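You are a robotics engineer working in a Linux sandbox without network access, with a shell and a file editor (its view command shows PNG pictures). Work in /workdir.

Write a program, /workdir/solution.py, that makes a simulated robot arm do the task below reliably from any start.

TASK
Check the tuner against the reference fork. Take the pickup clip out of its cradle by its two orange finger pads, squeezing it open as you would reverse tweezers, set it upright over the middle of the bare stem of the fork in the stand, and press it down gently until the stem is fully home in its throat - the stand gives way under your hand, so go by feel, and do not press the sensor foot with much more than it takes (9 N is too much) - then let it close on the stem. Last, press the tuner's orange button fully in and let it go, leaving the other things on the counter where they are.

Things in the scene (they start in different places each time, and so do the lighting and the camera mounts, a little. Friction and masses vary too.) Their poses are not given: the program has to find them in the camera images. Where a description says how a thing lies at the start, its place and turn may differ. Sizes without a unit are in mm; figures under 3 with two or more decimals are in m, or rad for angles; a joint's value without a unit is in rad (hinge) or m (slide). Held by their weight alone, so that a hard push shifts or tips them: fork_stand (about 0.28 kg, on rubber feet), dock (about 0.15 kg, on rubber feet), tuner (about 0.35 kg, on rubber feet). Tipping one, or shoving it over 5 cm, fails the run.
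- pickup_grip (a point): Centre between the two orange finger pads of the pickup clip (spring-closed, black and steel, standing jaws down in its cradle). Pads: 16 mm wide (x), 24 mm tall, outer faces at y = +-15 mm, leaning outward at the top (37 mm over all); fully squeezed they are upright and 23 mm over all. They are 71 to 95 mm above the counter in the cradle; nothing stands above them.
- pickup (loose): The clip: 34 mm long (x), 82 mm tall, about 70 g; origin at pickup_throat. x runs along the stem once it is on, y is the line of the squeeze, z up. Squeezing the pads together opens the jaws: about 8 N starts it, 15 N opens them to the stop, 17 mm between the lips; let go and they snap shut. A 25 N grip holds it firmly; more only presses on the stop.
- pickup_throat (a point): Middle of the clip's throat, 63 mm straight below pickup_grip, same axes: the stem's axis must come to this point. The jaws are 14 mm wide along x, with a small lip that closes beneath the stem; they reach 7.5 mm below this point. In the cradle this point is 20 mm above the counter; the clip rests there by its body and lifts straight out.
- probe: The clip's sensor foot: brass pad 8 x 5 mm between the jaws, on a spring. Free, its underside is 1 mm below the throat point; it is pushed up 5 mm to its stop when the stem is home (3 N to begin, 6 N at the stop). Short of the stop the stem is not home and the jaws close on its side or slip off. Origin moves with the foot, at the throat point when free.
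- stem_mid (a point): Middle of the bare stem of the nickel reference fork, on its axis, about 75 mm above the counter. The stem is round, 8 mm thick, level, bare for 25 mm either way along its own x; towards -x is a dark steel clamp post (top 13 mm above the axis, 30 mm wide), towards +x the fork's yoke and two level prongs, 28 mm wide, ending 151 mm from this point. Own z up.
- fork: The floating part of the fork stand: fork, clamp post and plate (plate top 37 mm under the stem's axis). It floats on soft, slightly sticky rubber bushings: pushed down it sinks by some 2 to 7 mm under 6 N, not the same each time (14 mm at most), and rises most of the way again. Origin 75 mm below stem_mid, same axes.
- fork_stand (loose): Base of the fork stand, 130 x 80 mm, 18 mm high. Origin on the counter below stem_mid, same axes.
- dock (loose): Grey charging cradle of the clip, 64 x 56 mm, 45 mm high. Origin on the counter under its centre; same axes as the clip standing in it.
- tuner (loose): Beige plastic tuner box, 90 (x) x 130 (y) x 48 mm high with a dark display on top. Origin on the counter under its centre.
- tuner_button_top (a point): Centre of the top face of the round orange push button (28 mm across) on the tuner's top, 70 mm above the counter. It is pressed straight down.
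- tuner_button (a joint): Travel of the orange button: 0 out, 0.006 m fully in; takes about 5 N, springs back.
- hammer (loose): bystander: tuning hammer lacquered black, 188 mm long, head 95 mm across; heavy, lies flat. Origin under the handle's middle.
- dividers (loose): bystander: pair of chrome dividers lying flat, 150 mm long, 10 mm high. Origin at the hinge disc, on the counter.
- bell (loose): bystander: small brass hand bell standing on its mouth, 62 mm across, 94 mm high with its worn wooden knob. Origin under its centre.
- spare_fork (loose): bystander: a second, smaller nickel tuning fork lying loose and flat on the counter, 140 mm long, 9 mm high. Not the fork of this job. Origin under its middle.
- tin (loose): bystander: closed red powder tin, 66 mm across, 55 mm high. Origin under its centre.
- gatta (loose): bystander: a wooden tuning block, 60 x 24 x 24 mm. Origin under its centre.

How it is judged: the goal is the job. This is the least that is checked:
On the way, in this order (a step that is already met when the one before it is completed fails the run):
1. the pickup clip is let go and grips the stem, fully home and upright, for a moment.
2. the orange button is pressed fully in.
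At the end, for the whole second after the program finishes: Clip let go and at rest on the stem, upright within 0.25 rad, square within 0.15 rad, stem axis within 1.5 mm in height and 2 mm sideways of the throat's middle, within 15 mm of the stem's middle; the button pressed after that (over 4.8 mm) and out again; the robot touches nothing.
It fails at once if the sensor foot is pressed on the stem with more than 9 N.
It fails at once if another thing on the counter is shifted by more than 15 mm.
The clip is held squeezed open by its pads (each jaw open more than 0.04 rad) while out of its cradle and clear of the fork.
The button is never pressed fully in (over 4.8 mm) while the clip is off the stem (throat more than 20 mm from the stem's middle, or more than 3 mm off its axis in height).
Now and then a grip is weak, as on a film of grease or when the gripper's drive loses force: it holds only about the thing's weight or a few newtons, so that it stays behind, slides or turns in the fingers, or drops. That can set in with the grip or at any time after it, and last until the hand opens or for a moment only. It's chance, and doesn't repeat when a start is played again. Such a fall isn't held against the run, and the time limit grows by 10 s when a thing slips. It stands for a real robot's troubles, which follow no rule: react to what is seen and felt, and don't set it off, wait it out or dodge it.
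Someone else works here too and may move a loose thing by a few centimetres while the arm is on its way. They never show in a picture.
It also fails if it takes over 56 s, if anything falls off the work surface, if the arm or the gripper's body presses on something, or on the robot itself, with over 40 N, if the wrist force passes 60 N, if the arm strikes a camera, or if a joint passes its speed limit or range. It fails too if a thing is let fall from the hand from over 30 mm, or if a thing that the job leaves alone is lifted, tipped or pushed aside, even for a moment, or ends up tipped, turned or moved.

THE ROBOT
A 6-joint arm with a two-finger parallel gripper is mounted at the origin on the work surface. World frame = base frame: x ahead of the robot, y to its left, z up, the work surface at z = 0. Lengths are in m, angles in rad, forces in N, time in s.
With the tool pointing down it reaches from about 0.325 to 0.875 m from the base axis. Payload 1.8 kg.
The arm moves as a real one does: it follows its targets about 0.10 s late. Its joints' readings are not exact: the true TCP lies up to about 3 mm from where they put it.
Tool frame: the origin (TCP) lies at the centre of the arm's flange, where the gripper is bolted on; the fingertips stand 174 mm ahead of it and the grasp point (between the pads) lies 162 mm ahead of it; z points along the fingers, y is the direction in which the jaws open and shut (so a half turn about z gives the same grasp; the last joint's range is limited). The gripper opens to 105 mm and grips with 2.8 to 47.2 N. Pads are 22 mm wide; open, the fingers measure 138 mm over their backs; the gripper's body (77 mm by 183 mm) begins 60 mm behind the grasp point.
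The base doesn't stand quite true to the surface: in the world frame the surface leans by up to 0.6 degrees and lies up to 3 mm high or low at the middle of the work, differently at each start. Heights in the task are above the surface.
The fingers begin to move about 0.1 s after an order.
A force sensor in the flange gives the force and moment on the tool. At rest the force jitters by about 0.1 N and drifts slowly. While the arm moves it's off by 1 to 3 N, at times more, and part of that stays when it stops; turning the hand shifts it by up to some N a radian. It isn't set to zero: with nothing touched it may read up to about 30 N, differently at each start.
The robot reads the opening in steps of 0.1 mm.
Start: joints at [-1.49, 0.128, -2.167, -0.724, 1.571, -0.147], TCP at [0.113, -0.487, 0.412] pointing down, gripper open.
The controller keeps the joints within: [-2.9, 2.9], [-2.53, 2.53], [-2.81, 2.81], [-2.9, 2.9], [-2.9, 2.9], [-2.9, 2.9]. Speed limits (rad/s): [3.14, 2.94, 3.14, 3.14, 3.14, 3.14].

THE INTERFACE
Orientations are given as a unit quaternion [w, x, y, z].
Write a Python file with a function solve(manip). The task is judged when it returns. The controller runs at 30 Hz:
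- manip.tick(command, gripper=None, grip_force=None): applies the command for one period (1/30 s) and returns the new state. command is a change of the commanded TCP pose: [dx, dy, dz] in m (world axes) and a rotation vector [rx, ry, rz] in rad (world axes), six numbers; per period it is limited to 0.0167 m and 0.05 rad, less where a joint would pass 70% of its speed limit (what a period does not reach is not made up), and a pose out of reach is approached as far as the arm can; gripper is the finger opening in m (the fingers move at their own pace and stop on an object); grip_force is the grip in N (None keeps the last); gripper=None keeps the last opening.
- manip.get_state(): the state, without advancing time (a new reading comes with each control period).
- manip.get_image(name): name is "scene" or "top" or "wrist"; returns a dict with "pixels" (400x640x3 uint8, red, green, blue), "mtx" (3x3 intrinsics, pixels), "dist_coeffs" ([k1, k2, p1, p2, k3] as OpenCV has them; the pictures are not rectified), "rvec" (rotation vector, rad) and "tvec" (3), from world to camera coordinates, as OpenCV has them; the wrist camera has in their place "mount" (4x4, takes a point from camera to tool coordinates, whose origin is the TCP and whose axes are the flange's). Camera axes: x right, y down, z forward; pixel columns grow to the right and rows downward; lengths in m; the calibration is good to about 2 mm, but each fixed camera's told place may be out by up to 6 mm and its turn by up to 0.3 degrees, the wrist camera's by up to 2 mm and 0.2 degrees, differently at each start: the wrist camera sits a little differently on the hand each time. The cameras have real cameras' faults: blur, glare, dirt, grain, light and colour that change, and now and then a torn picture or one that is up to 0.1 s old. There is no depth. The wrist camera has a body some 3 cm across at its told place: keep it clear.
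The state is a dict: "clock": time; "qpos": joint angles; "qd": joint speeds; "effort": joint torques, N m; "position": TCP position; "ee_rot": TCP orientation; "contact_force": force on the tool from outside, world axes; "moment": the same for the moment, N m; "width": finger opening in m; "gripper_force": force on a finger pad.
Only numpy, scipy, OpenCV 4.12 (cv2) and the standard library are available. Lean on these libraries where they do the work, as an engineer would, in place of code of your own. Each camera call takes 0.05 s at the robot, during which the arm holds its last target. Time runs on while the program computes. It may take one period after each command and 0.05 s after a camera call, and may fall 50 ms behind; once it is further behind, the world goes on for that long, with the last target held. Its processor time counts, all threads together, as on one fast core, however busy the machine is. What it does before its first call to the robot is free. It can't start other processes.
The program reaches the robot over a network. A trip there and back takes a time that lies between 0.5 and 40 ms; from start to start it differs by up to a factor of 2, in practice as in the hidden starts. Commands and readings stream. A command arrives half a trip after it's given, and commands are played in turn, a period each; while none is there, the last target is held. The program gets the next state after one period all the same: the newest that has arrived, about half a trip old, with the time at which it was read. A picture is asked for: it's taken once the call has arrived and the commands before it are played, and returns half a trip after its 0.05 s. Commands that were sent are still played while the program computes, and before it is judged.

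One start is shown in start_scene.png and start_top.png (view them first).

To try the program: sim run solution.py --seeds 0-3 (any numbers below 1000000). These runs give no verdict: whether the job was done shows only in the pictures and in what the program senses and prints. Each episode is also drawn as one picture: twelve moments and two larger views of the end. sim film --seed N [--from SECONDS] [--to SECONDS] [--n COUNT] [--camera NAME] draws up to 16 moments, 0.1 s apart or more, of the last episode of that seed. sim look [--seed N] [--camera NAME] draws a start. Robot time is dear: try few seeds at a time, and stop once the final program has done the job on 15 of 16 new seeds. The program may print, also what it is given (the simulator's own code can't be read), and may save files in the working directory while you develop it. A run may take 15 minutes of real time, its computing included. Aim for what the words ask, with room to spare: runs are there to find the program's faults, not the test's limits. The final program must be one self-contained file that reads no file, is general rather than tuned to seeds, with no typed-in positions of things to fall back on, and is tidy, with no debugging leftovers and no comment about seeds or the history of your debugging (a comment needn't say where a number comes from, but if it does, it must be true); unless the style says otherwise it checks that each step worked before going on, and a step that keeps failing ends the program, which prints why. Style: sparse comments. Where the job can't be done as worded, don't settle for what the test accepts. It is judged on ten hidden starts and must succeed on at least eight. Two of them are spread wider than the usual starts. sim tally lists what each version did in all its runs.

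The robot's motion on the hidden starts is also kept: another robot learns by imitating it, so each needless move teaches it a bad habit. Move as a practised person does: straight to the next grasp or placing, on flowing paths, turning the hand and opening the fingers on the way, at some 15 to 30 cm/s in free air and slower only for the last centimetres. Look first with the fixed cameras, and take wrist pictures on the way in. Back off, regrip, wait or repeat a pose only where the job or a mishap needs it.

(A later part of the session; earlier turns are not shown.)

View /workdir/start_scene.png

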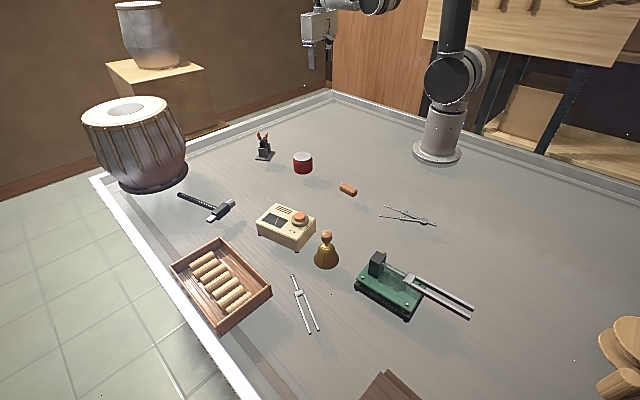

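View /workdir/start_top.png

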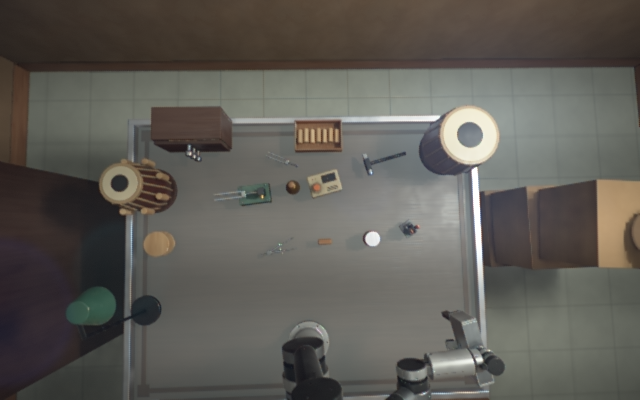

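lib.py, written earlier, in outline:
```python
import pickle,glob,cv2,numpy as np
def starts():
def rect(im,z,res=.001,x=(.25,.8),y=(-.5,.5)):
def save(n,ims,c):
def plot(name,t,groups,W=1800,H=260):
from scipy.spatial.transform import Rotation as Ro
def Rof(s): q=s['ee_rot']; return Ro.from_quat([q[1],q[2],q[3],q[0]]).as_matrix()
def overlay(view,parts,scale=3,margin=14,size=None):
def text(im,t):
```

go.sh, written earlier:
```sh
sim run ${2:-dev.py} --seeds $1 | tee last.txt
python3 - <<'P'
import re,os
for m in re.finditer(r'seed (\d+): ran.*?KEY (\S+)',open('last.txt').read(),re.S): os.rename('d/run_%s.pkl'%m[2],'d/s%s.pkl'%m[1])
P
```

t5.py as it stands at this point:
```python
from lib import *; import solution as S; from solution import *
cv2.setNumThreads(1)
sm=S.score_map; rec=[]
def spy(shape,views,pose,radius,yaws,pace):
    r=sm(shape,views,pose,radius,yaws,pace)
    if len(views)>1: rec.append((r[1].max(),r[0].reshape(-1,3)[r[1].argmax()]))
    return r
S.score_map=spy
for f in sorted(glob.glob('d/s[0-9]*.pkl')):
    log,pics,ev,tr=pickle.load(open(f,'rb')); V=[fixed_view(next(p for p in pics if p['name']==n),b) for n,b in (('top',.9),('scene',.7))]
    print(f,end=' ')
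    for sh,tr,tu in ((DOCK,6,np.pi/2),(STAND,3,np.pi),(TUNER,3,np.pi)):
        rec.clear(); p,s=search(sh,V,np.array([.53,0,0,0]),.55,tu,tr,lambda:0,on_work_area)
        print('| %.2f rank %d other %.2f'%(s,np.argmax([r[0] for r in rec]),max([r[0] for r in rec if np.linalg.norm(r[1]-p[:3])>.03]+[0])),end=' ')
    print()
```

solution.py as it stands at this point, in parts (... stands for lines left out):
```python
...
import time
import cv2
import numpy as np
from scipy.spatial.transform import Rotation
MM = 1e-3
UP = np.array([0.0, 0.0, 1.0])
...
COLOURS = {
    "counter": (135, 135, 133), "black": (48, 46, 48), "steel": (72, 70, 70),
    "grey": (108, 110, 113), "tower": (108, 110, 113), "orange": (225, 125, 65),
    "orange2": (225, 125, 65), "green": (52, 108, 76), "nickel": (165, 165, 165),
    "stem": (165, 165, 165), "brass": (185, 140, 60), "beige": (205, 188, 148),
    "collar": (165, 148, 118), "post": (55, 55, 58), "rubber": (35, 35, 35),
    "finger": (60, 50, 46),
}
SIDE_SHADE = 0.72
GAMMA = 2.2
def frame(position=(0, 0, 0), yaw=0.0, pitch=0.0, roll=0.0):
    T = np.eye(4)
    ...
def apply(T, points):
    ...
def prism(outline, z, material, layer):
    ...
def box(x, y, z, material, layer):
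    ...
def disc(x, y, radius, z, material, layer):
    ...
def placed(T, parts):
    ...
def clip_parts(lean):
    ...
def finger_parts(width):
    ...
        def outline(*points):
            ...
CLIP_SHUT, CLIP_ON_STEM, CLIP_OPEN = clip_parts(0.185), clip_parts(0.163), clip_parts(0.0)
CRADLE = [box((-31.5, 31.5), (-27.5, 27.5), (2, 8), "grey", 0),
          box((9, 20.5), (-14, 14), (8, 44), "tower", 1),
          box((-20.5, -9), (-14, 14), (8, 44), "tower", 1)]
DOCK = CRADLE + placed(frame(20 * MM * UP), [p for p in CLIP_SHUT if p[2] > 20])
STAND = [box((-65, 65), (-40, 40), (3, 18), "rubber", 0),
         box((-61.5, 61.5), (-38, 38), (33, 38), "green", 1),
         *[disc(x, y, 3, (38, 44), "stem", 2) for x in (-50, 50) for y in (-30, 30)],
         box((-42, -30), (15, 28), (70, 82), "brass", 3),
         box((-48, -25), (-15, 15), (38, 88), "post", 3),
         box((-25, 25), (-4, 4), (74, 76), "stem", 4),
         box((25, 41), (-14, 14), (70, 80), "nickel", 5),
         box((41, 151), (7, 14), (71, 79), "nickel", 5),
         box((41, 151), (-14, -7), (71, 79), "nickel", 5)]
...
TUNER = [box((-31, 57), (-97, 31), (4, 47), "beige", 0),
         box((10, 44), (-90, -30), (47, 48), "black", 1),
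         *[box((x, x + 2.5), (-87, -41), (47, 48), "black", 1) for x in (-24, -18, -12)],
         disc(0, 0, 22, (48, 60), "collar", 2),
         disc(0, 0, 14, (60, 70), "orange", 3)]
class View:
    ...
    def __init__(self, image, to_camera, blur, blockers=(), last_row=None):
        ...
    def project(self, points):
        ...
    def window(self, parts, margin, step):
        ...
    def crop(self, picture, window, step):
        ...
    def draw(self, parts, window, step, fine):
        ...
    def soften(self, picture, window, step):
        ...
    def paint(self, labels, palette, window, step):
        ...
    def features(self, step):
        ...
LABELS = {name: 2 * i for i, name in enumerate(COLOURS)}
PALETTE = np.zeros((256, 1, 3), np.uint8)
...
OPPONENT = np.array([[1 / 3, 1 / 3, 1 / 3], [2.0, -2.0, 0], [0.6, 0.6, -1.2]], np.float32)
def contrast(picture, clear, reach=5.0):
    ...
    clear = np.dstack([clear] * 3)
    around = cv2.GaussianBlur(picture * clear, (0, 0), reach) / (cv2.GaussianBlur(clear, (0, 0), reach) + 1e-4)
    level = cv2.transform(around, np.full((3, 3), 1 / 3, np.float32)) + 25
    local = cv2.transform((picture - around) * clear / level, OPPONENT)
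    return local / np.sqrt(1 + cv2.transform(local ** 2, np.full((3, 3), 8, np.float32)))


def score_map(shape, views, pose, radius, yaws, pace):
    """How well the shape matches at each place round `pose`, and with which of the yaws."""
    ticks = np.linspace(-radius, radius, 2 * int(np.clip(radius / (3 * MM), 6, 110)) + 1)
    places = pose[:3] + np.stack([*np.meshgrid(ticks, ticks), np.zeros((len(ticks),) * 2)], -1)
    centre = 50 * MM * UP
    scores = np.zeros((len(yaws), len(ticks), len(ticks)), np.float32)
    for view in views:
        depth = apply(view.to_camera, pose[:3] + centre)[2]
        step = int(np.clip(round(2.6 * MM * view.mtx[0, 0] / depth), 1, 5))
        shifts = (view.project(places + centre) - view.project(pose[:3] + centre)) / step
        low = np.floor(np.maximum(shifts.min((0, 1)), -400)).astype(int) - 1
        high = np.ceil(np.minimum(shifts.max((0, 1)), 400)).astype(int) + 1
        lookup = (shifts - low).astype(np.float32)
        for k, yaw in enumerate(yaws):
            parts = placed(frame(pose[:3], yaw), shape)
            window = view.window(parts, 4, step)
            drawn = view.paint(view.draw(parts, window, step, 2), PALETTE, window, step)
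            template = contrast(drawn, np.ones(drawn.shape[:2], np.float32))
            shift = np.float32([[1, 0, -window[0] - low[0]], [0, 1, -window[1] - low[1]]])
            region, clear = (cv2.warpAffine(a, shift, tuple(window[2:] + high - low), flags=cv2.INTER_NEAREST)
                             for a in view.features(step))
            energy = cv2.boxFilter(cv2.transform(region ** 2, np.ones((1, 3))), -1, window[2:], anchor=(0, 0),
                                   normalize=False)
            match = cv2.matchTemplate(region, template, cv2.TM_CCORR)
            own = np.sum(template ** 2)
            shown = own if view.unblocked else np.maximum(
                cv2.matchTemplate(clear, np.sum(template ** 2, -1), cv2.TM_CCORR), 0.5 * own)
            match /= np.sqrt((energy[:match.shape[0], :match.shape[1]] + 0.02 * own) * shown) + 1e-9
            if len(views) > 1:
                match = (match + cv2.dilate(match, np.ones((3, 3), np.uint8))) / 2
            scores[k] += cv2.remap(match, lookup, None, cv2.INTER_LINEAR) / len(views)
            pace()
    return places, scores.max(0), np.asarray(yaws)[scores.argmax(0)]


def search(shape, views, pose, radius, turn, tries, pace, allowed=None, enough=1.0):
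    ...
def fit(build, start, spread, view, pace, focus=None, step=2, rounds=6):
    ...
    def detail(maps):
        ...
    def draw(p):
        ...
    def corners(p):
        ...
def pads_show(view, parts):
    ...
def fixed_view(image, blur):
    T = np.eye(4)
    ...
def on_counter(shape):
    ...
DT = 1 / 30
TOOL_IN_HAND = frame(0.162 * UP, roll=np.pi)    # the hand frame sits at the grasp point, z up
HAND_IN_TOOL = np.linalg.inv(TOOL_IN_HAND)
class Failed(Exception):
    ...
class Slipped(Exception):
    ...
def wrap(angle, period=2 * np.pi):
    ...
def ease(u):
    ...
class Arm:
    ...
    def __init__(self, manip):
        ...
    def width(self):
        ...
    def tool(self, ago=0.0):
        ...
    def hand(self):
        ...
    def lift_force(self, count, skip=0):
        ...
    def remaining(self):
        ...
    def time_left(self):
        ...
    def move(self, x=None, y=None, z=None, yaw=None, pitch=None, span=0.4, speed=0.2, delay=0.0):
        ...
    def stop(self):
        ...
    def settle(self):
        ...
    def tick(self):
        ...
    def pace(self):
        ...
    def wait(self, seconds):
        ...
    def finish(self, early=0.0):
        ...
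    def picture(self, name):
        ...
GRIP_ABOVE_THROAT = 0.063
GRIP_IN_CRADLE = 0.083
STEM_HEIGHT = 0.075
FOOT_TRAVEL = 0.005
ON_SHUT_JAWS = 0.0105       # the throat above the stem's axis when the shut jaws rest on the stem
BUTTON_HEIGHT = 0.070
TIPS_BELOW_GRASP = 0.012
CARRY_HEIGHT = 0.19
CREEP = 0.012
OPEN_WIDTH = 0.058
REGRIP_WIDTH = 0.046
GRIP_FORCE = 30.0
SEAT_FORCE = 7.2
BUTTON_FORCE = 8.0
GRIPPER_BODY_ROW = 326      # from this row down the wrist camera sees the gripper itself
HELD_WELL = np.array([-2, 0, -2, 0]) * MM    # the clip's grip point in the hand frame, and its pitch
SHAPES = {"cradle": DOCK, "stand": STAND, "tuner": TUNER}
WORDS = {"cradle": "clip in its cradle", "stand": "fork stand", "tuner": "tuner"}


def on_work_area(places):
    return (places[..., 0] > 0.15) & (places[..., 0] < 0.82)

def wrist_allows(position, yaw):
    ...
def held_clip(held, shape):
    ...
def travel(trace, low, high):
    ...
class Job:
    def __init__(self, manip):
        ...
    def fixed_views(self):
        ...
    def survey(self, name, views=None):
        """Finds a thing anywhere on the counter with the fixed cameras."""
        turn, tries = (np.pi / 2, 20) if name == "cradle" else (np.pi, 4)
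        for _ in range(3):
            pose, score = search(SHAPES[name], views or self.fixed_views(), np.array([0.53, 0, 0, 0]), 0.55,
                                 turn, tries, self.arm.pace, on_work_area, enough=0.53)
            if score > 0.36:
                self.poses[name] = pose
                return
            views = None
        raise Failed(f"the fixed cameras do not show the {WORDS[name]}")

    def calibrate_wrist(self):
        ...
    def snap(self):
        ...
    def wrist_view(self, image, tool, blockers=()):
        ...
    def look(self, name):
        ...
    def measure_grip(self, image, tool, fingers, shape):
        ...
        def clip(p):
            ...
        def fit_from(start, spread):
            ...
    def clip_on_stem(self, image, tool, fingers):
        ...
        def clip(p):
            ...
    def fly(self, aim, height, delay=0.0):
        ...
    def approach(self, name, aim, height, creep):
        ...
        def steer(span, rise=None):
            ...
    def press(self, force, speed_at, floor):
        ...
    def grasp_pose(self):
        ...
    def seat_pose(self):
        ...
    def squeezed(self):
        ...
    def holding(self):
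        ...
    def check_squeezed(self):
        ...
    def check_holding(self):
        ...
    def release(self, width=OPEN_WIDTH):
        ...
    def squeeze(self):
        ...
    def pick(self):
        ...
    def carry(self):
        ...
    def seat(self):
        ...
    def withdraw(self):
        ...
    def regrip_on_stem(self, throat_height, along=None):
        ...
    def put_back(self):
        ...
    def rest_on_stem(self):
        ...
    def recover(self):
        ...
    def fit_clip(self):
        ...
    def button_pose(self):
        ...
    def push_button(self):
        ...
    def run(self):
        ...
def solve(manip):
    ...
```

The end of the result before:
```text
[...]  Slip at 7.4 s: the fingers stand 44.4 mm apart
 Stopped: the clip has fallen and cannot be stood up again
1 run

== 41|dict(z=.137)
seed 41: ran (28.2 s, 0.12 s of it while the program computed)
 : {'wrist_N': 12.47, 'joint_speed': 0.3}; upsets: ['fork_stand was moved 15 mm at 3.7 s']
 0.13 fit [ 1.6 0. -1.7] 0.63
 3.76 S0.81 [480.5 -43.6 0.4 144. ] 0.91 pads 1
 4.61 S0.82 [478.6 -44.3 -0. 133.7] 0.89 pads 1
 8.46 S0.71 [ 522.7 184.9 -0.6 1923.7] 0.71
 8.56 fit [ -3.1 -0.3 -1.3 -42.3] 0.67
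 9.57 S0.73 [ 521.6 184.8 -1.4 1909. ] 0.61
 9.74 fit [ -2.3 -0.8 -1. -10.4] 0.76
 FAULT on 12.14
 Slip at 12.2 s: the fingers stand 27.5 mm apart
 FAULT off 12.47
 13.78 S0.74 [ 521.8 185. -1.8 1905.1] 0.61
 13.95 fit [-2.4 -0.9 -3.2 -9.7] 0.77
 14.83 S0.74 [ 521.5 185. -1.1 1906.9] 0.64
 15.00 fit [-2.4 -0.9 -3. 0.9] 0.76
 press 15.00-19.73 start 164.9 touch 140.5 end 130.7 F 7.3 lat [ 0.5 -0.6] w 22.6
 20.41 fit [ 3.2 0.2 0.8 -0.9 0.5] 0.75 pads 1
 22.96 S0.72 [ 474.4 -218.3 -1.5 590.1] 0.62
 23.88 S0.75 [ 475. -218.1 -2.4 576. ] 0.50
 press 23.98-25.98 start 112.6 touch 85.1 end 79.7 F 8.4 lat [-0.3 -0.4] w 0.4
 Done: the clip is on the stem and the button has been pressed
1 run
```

```bash
cd /workdir; python3 - <<'E'
s=open('solution.py').read()
a='''search(SHAPES[name], views or self.fixed_views(), np.array([0.53, 0, 0, 0]), 0.55,
                                 turn, tries, self.arm.pace, on_work_area, enough=0.53)'''
assert a in s
s=s.replace(a,'''search(SHAPES[name], views or self.fixed_views(), COUNTER_MIDDLE, COUNTER_RADIUS,
                                 turn, tries, self.arm.pace, on_work_area, enough=0.53)''')
s=s.replace('SHAPES = {','COUNTER_MIDDLE, COUNTER_RADIUS = np.array([0.53, 0, 0, 0]), 0.55    # the area searched\nSHAPES = {')
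open('solution.py','w').write(s)
E
awk 'length>120' solution.py; wc -l solution.py; sim run solution.py --seeds 100-107 | sed 's/peaks ([^)]*)//' | grep -v printed
```

```text
889 solution.py
seed 100: ran (22.08 s, 0.06 s of it while the program computed)
  : {'wrist_N': 11.33, 'joint_speed': 0.22}
    Done: the clip is on the stem and the button has been pressed
seed 101: ran (22.61 s, 0.06 s of it while the program computed)
  : {'wrist_N': 12.71, 'joint_speed': 0.24}
    Done: the clip is on the stem and the button has been pressed
seed 102: ran (21.48 s, 0.06 s of it while the program computed)
  : {'wrist_N': 10.99, 'joint_speed': 0.21}; upsets: ['fork_stand was moved 26 mm at 7.3 s']
    Done: the clip is on the stem and the button has been pressed
seed 103: ran (22.18 s, 0.06 s of it while the program computed)
  : {'wrist_N': 13.0, 'joint_speed': 0.29}; upsets: ['fork_stand was moved 18 mm at 6.9 s']
    Done: the clip is on the stem and the button has been pressed
seed 104: ran (23.59 s, 0.06 s of it while the program computed)
  : {'wrist_N': 12.72, 'joint_speed': 0.22}
    Done: the clip is on the stem and the button has been pressed
seed 105: ran (6.77 s, 0.16 s of it while the program computed)
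  : {'wrist_N': 2.03, 'joint_speed': 0.19}
    Stopped: the fixed cameras do not show the fork stand
seed 106: ran (23.57 s, 0.11 s of it while the program computed)
  : {'wrist_N': 13.46, 'joint_speed': 0.3}
    Done: the clip is on the stem and the button has been pressed
seed 107: ran (21.31 s, 0.06 s of it while the program computed)
  : {'wrist_N': 11.45, 'joint_speed': 0.23}
    Done: the clip is on the stem and the button has been pressed
seed 100 drawn, picture: /workdir/pics/film_67_100.png
seed 101 drawn, picture: /workdir/pics/film_67_101.png
seed 102 drawn, picture: /workdir/pics/film_67_102.png
seed 103 drawn, picture: /workdir/pics/film_67_103.png
seed 104 drawn, picture: /workdir/pics/film_67_104.png
seed 105 drawn, picture: /workdir/pics/film_67_105.png
seed 106 drawn, picture: /workdir/pics/film_67_106.png
seed 107 drawn, picture: /workdir/pics/film_67_107.png
8 run
```

```bash
cd /workdir; bash go.sh 105; python3 -c "
from lib import *
log,pics,ev,tr=pickle.load(open('d/s105.pkl','rb'))
save('a',[cv2.resize(pics[1]['pixels'][100:300,160:480],None,fx=3,fy=3,interpolation=cv2.INTER_CUBIC),cv2.resize(pics[2]['pixels'][150:350,240:560],None,fx=3,fy=3,interpolation=cv2.INTER_CUBIC)],2)"
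```

View /workdir/pics/a.png

```text
seed 105: ran (6.92 s, 0.05 s of it while the program computed)
 : {'wrist_N': 2.09, 'joint_speed': 0.19}
 0.17 fit [ 0.9 1.8 -0.4] 0.61
 0.71 search [ 589. -322. 0. 0.] 0.61
 2.14 search [ 520. 268. 0. 1570.8] 0.29
 3.73 search [ 520. 268. 0. 1570.8] 0.29
 5.28 search [ 537. 280. 0. 1570.8] 0.29
 Stopped: the fixed cameras do not show the fork stand
1 run
```

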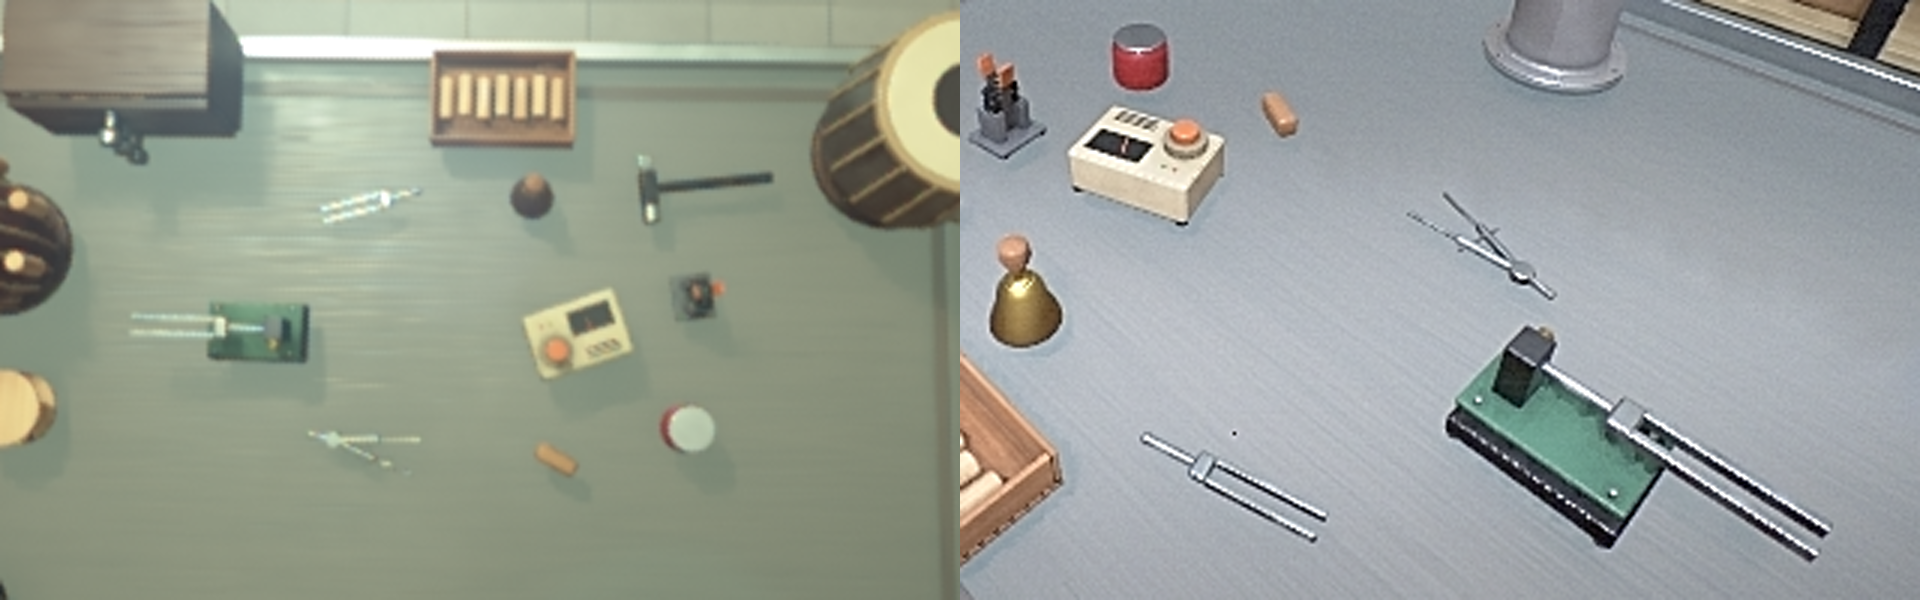

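```bash
cd /workdir; cat > t7.py <<'E'
from lib import *; from solution import *
np.set_printoptions(precision=3,suppress=True)
log,pics,ev,tr=pickle.load(open('d/s105.pkl','rb')); V=[fixed_view(pics[1],.9),fixed_view(pics[2],.7)]
pl,sc,yw=score_map(STAND,V[:1],COUNTER_MIDDLE,.55,np.linspace(-np.pi,np.pi,25),lambda:0); sc[~on_work_area(pl)]=-1;k=np.unravel_index(sc.argmax(),sc.shape); print(pl[k],sc[k],yw[k])
for y in np.arange(1.3,1.85,.065):
    print('%.2f'%y,end=' ')
    for v in ([V[0]],[V[1]],V):
        pl,sc,yw=score_map(STAND,v,np.array([.525,.27,0,0]),.03,[y],lambda:0);k=np.unravel_index(sc.argmax(),sc.shape); print(pl[k][:2],'%.2f'%sc[k],end=' | ')
    print()
E
python3 t7.py
```

```text
[0.54 0.28 0.  ] 0.5156797 1.5707963267948966
1.30 [0.537 0.279] 0.45 | [0.519 0.267] 0.26 | [0.528 0.267] 0.26 | 
1.36 [0.537 0.279] 0.53 | [0.516 0.267] 0.33 | [0.528 0.27 ] 0.28 | 
1.43 [0.537 0.279] 0.59 | [0.519 0.267] 0.43 | [0.528 0.27 ] 0.31 | 
1.49 [0.537 0.279] 0.65 | [0.516 0.267] 0.48 | [0.534 0.279] 0.31 | 
1.56 [0.537 0.279] 0.65 | [0.516 0.267] 0.65 | [0.519 0.267] 0.31 | 
1.62 [0.54  0.279] 0.59 | [0.519 0.267] 0.59 | [0.522 0.267] 0.32 | 
1.69 [0.537 0.279] 0.53 | [0.516 0.264] 0.43 | [0.528 0.27 ] 0.27 | 
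1.75 [0.537 0.282] 0.46 | [0.516 0.264] 0.37 | [0.528 0.273] 0.23 | 
1.82 [0.537 0.282] 0.38 | [0.516 0.264] 0.30 | [0.531 0.276] 0.20 |
```

```bash
cd /workdir; python3 - <<'E'
s=open('solution.py').read()
i=s.index('def score_map('); j=s.index('def fit(')
s=s[:i]+'''def score_map(shape, view, pose, radius, yaws, pace):
    """A grid of places round `pose`, and how well the shape matches at each for each of the yaws."""
    ticks = np.linspace(-radius, radius, 2 * int(np.clip(radius / (3 * MM), 6, 110)) + 1)
    places = pose[:3] + np.stack([*np.meshgrid(ticks, ticks), np.zeros((len(ticks),) * 2)], -1)
    centre = 50 * MM * UP
    depth = apply(view.to_camera, pose[:3] + centre)[2]
    step = int(np.clip(round(2.6 * MM * view.mtx[0, 0] / depth), 1, 5))
    shifts = (view.project(places + centre) - view.project(pose[:3] + centre)) / step
    low = np.floor(np.maximum(shifts.min((0, 1)), -400)).astype(int) - 1
    high = np.ceil(np.minimum(shifts.max((0, 1)), 400)).astype(int) + 1
    lookup = (shifts - low).astype(np.float32)
    scores = []
    for yaw in yaws:
        parts = placed(frame(pose[:3], yaw), shape)
        window = view.window(parts, 4, step)
        drawn = view.paint(view.draw(parts, window, step, 2), PALETTE, window, step)
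        template = contrast(drawn, np.ones(drawn.shape[:2], np.float32))
        shift = np.float32([[1, 0, -window[0] - low[0]], [0, 1, -window[1] - low[1]]])
        region, clear = (cv2.warpAffine(a, shift, tuple(window[2:] + high - low), flags=cv2.INTER_NEAREST)
                         for a in view.features(step))
        energy = cv2.boxFilter(cv2.transform(region ** 2, np.ones((1, 3))), -1, window[2:], anchor=(0, 0),
                               normalize=False)
        match = cv2.matchTemplate(region, template, cv2.TM_CCORR)
        own = np.sum(template ** 2)
        shown = own if view.unblocked else np.maximum(
            cv2.matchTemplate(clear, np.sum(template ** 2, -1), cv2.TM_CCORR), 0.5 * own)
        match /= np.sqrt((energy[:match.shape[0], :match.shape[1]] + 0.02 * own) * shown) + 1e-9
        scores.append(cv2.remap(match, lookup, None, cv2.INTER_LINEAR).ravel())
        pace()
    return places.reshape(-1, 3), np.array(scores)


def verify(shape, views, guess, yaws, pace):
    """Best pose and score near `guess`; each view has its own say on the place, as calibrations differ."""
    radius = (18 if len(views) == 1 else 36) * MM
    maps = [score_map(shape, view, guess, radius, yaws, pace) for view in views]
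    by_yaw = np.mean([scores.max(1) for _, scores in maps], axis=0)
    k = by_yaw.argmax()
    place = np.mean([places[scores[k].argmax()] for places, scores in maps], axis=0)
    return np.r_[place, yaws[k]], float(by_yaw[k])


def search(shape, views, pose, radius, turn, tries, pace, allowed=None, enough=1.0):
    """Best (x, y, z, yaw) within `radius` and +-`turn` of `pose`, and its score.

    The first view proposes places; each is then scored in its own perspective in all the views.
    """
    yaws = pose[3] + np.linspace(-turn, turn, 2 * int(np.ceil(turn / 0.27)) + 1)
    places, scores = score_map(shape, views[0], pose, radius, yaws, pace)
    scores, best_yaws = scores.max(0), yaws[scores.argmax(0)]
    if allowed is not None:
        scores[~allowed(places)] = -1
    guesses = [pose] if len(views) == 1 else []
    for _ in range(tries):
        peak = scores.argmax()
        guesses.append(np.r_[places[peak], best_yaws[peak]])
        scores[np.linalg.norm(places - places[peak], axis=1) < 30 * MM] = -1
    found = []
    for guess in guesses:
        near = yaws if len(views) > 1 else guess[3] + np.linspace(-0.24, 0.24, 5)
        found.append(verify(shape, views, guess, near, pace))
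        if found[-1][1] > enough:
            break
    return max(found, key=lambda result: result[1])


'''+s[j:]
open('solution.py','w').write(s)
E
cat > t5.py <<'E'
from lib import *; import solution as S; from solution import *
from multiprocessing import Pool
cv2.setNumThreads(1)
vf=S.verify; rec=[]
def spy(*a): r=vf(*a); rec.append(r); return r
S.verify=spy
def f(f):
    log,pics,ev,tr=pickle.load(open(f,'rb')); V=[fixed_view(next(p for p in pics if p['name']==n),b) for n,b in (('top',.9),('scene',.7))]
    o=[]
    for sh,tr,tu in ((DOCK,20,np.pi/2),(STAND,4,np.pi),(TUNER,4,np.pi)):
        rec.clear(); p,s=search(sh,V,COUNTER_MIDDLE,.55,tu,tr,lambda:0,on_work_area)
        near=[np.linalg.norm(r[0][:2]-p[:2])<.03 for r in rec]
        o+=[s,np.argmax(near),max([r[1] for r,n in zip(rec,near) if not n]+[0])]
        if sh is DOCK: e=np.linalg.norm(p[:2]-ev[1][4][:2])*1e3 if len(ev)>1 else 0
    return o+[e]
np.set_printoptions(precision=2,suppress=True,linewidth=200)
R=np.array(Pool(4).map(f,sorted(glob.glob('d/s[0-9]*.pkl')))); print(len(R)); print('min',R.min(0)); print('max',R.max(0)); print(np.sort(R[:,0])[:8],np.sort(R[:,1])[-8:],np.sort(R[:,2])[-8:],np.sort(R[:,3])[:8],np.sort(R[:,6])[:8])
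E
OMP_NUM_THREADS=1 python3 t5.py
```

```text
43
min [0.55 0.   0.32 0.48 0.   0.   0.5  0.   0.19 0.  ]
max [ 0.81  2.    0.52  0.78  0.    0.4   0.76  0.    0.39 15.95]
[0.55 0.58 0.59 0.59 0.6  0.64 0.64 0.65] [1. 1. 1. 1. 1. 2. 2. 2.] [0.45 0.45 0.45 0.49 0.5  0.51 0.52 0.52] [0.48 0.48 0.49 0.49 0.53 0.53 0.54 0.54] [0.5  0.57 0.58 0.59 0.6  0.61 0.62 0.62]
```

```bash
cd /workdir; cat > t8.py <<'E'
from lib import *; import solution as S; from solution import *
from multiprocessing import Pool
cv2.setNumThreads(1)
vf=S.verify; rec=[]
def spy(shape,views,guess,yaws,pace):
    r=vf(shape,views,guess,yaws,pace); per=[]
    for v in views:
        pl,sc=score_map(shape,v,guess,.036,[r[0][3]],pace); per.append((np.r_[pl[sc.argmax()],r[0][3]],sc.max()))
    rec.append((r,per)); return r
S.verify=spy
def warm(view,parts):
    window = view.window(parts, 4, 1); labels = view.draw(parts, window, 1, 1) // 2 * 2; px=view.crop(view.pixels, window, 1)
    w=(px[...,0]-px[...,1])/(px[...,0]+px[...,1]+20)
    return w[np.isin(labels,[LABELS['orange'],LABELS['orange2']])].mean()-np.median(w[labels==LABELS['black']])
def f(f):
    log,pics,ev,tr=pickle.load(open(f,'rb')); V=[fixed_view(next(p for p in pics if p['name']==n),b) for n,b in (('top',.9),('scene',.7))]
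    rec.clear(); p,s=search(DOCK,V,COUNTER_MIDDLE,.55,np.pi/2,20,lambda:0,on_work_area); o=[]
    for r,per in rec:
        true=np.linalg.norm(r[0][:2]-p[:2])<.04
        if true and r[1]<s: continue
        o.append((true,r[1],per[0][1],per[1][1],np.linalg.norm(per[0][0]-per[1][0])*1e3,warm(V[0],on_counter(DOCK)(per[0][0])),warm(V[1],on_counter(DOCK)(per[1][0])),*r[0][:2]))
    return o
np.set_printoptions(precision=2,suppress=True,linewidth=200)
R=np.array(sum(Pool(4).map(f,sorted(glob.glob('d/s[0-9]*.pkl'))),[])); T=R[R[:,0]==1];F=R[R[:,0]==0]
print(T[T[:,1].argsort()][:10]); print('min',T.min(0),'max',T.max(0)); print(F[(-F[:,1]).argsort()][:16])
E
OMP_NUM_THREADS=1 python3 t8.py
```

```text
[[ 1.    0.55  0.65  0.46 11.8   0.04  0.14  0.43 -0.22]
 [ 1.    0.58  0.66  0.52  9.82  0.08  0.13  0.43  0.02]
 [ 1.    0.59  0.71  0.45  3.27  0.08  0.11  0.47 -0.24]
 [ 1.    0.59  0.74  0.45  7.32  0.06  0.12  0.56 -0.19]
 [ 1.    0.6   0.71  0.49  3.27  0.06  0.14  0.57 -0.24]
 [ 1.    0.64  0.75  0.53 16.36  0.08  0.08  0.66 -0.14]
 [ 1.    0.64  0.63  0.67 13.49  0.06  0.07  0.48 -0.41]
 [ 1.    0.65  0.78  0.52  7.32  0.06  0.16  0.46  0.  ]
 [ 1.    0.65  0.72  0.57  9.82  0.06  0.07  0.58 -0.16]
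 [ 1.    0.65  0.77  0.54 16.36  0.1   0.12  0.5  -0.27]]
min [ 1.    0.55  0.63  0.45  3.27  0.04  0.06  0.41 -0.43] max [ 1.    0.81  0.85  0.77 28.15  0.1   0.22  0.67  0.02]
[[ 0.    0.52  0.35  0.69 65.86 -0.01   nan  0.8   0.54]
 [ 0.    0.52  0.33  0.71 74.77 -0.     nan  0.79  0.52]
 [ 0.    0.52  0.26  0.78 70.27  0.03   nan  0.79  0.5 ]
 [ 0.    0.51  0.36  0.65 67.39 -0.01   nan  0.82  0.51]
 [ 0.    0.5   0.39  0.61 69.04 -0.02   nan  0.79  0.52]
 [ 0.    0.5   0.36  0.64 39.95 -0.01   nan  0.82  0.53]
 [ 0.    0.49  0.4   0.57 67.47 -0.04   nan  0.8   0.55]
 [ 0.    0.49  0.28  0.7  45.58  0.02   nan  0.72  0.45]
 [ 0.    0.48  0.28  0.68 61.49 -0.01   nan  0.79  0.39]
 [ 0.    0.45  0.24  0.66 51.75  0.01   nan  0.78  0.35]
 [ 0.    0.45  0.4   0.5  29.64 -0.04   nan  0.82  0.53]
 [ 0.    0.45  0.56  0.33 34.79 -0.04 -0.02  0.73 -0.05]
 [ 0.    0.45  0.58  0.31  7.32  0.03  0.01  0.72 -0.1 ]
 [ 0.    0.45  0.24  0.64 44.51 -0.02   nan  0.8   0.37]
 [ 0.    0.44  0.18  0.71 44.03 -0.    0.09  0.61  0.55]
 [ 0.    0.44  0.57  0.31 23.6   0.03  0.01  0.71 -0.04]]
/workdir/t8.py:14: RuntimeWarning: Mean of empty slice.
  return w[np.isin(labels,[LABELS['orange'],LABELS['orange2']])].mean()-np.median(w[labels==LABELS['black']])
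numpy/_core/_methods.py:144: RuntimeWarning: invalid value encountered in divide
  ret = ret.dtype.type(ret / rcount)
numpy/_core/fromnumeric.py:3860: RuntimeWarning: Mean of empty slice.
  return _methods._mean(a, axis=axis, dtype=dtype,
/workdir/t8.py:14: RuntimeWarning: Mean of empty slice.
  return w[np.isin(labels,[LABELS['orange'],LABELS['orange2']])].mean()-np.median(w[labels==LABELS['black']])
numpy/_core/_methods.py:144: RuntimeWarning: invalid value encountered in divide
  ret = ret.dtype.type(ret / rcount)
numpy/_core/fromnumeric.py:3860: RuntimeWarning: Mean of empty slice.
  return _methods._mean(a, axis=axis, dtype=dtype,
/workdir/t8.py:14: RuntimeWarning: Mean of empty slice.
  return w[np.isin(labels,[LABELS['orange'],LABELS['orange2']])].mean()-np.median(w[labels==LABELS['black']])
numpy/_core/_methods.py:144: RuntimeWarning: invalid value encountered in divide
  ret = ret.dtype.type(ret / rcount)
numpy/_core/fromnumeric.py:3860: RuntimeWarning: Mean of empty slice.
  return _methods._mean(a, axis=axis, dtype=dtype,
/workdir/t8.py:14: RuntimeWarning: Mean of empty slice.
  return w[np.isin(labels,[LABELS['orange'],LABELS['orange2']])].mean()-np.median(w[labels==LABELS['black']])
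numpy/_core/_methods.py:144: RuntimeWarning: invalid value encountered in divide
  ret = ret.dtype.type(ret / rcount)
numpy/_core/fromnumeric.py:3860: RuntimeWarning: Mean of empty slice.
  return _methods._mean(a, axis=axis, dtype=dtype,
```

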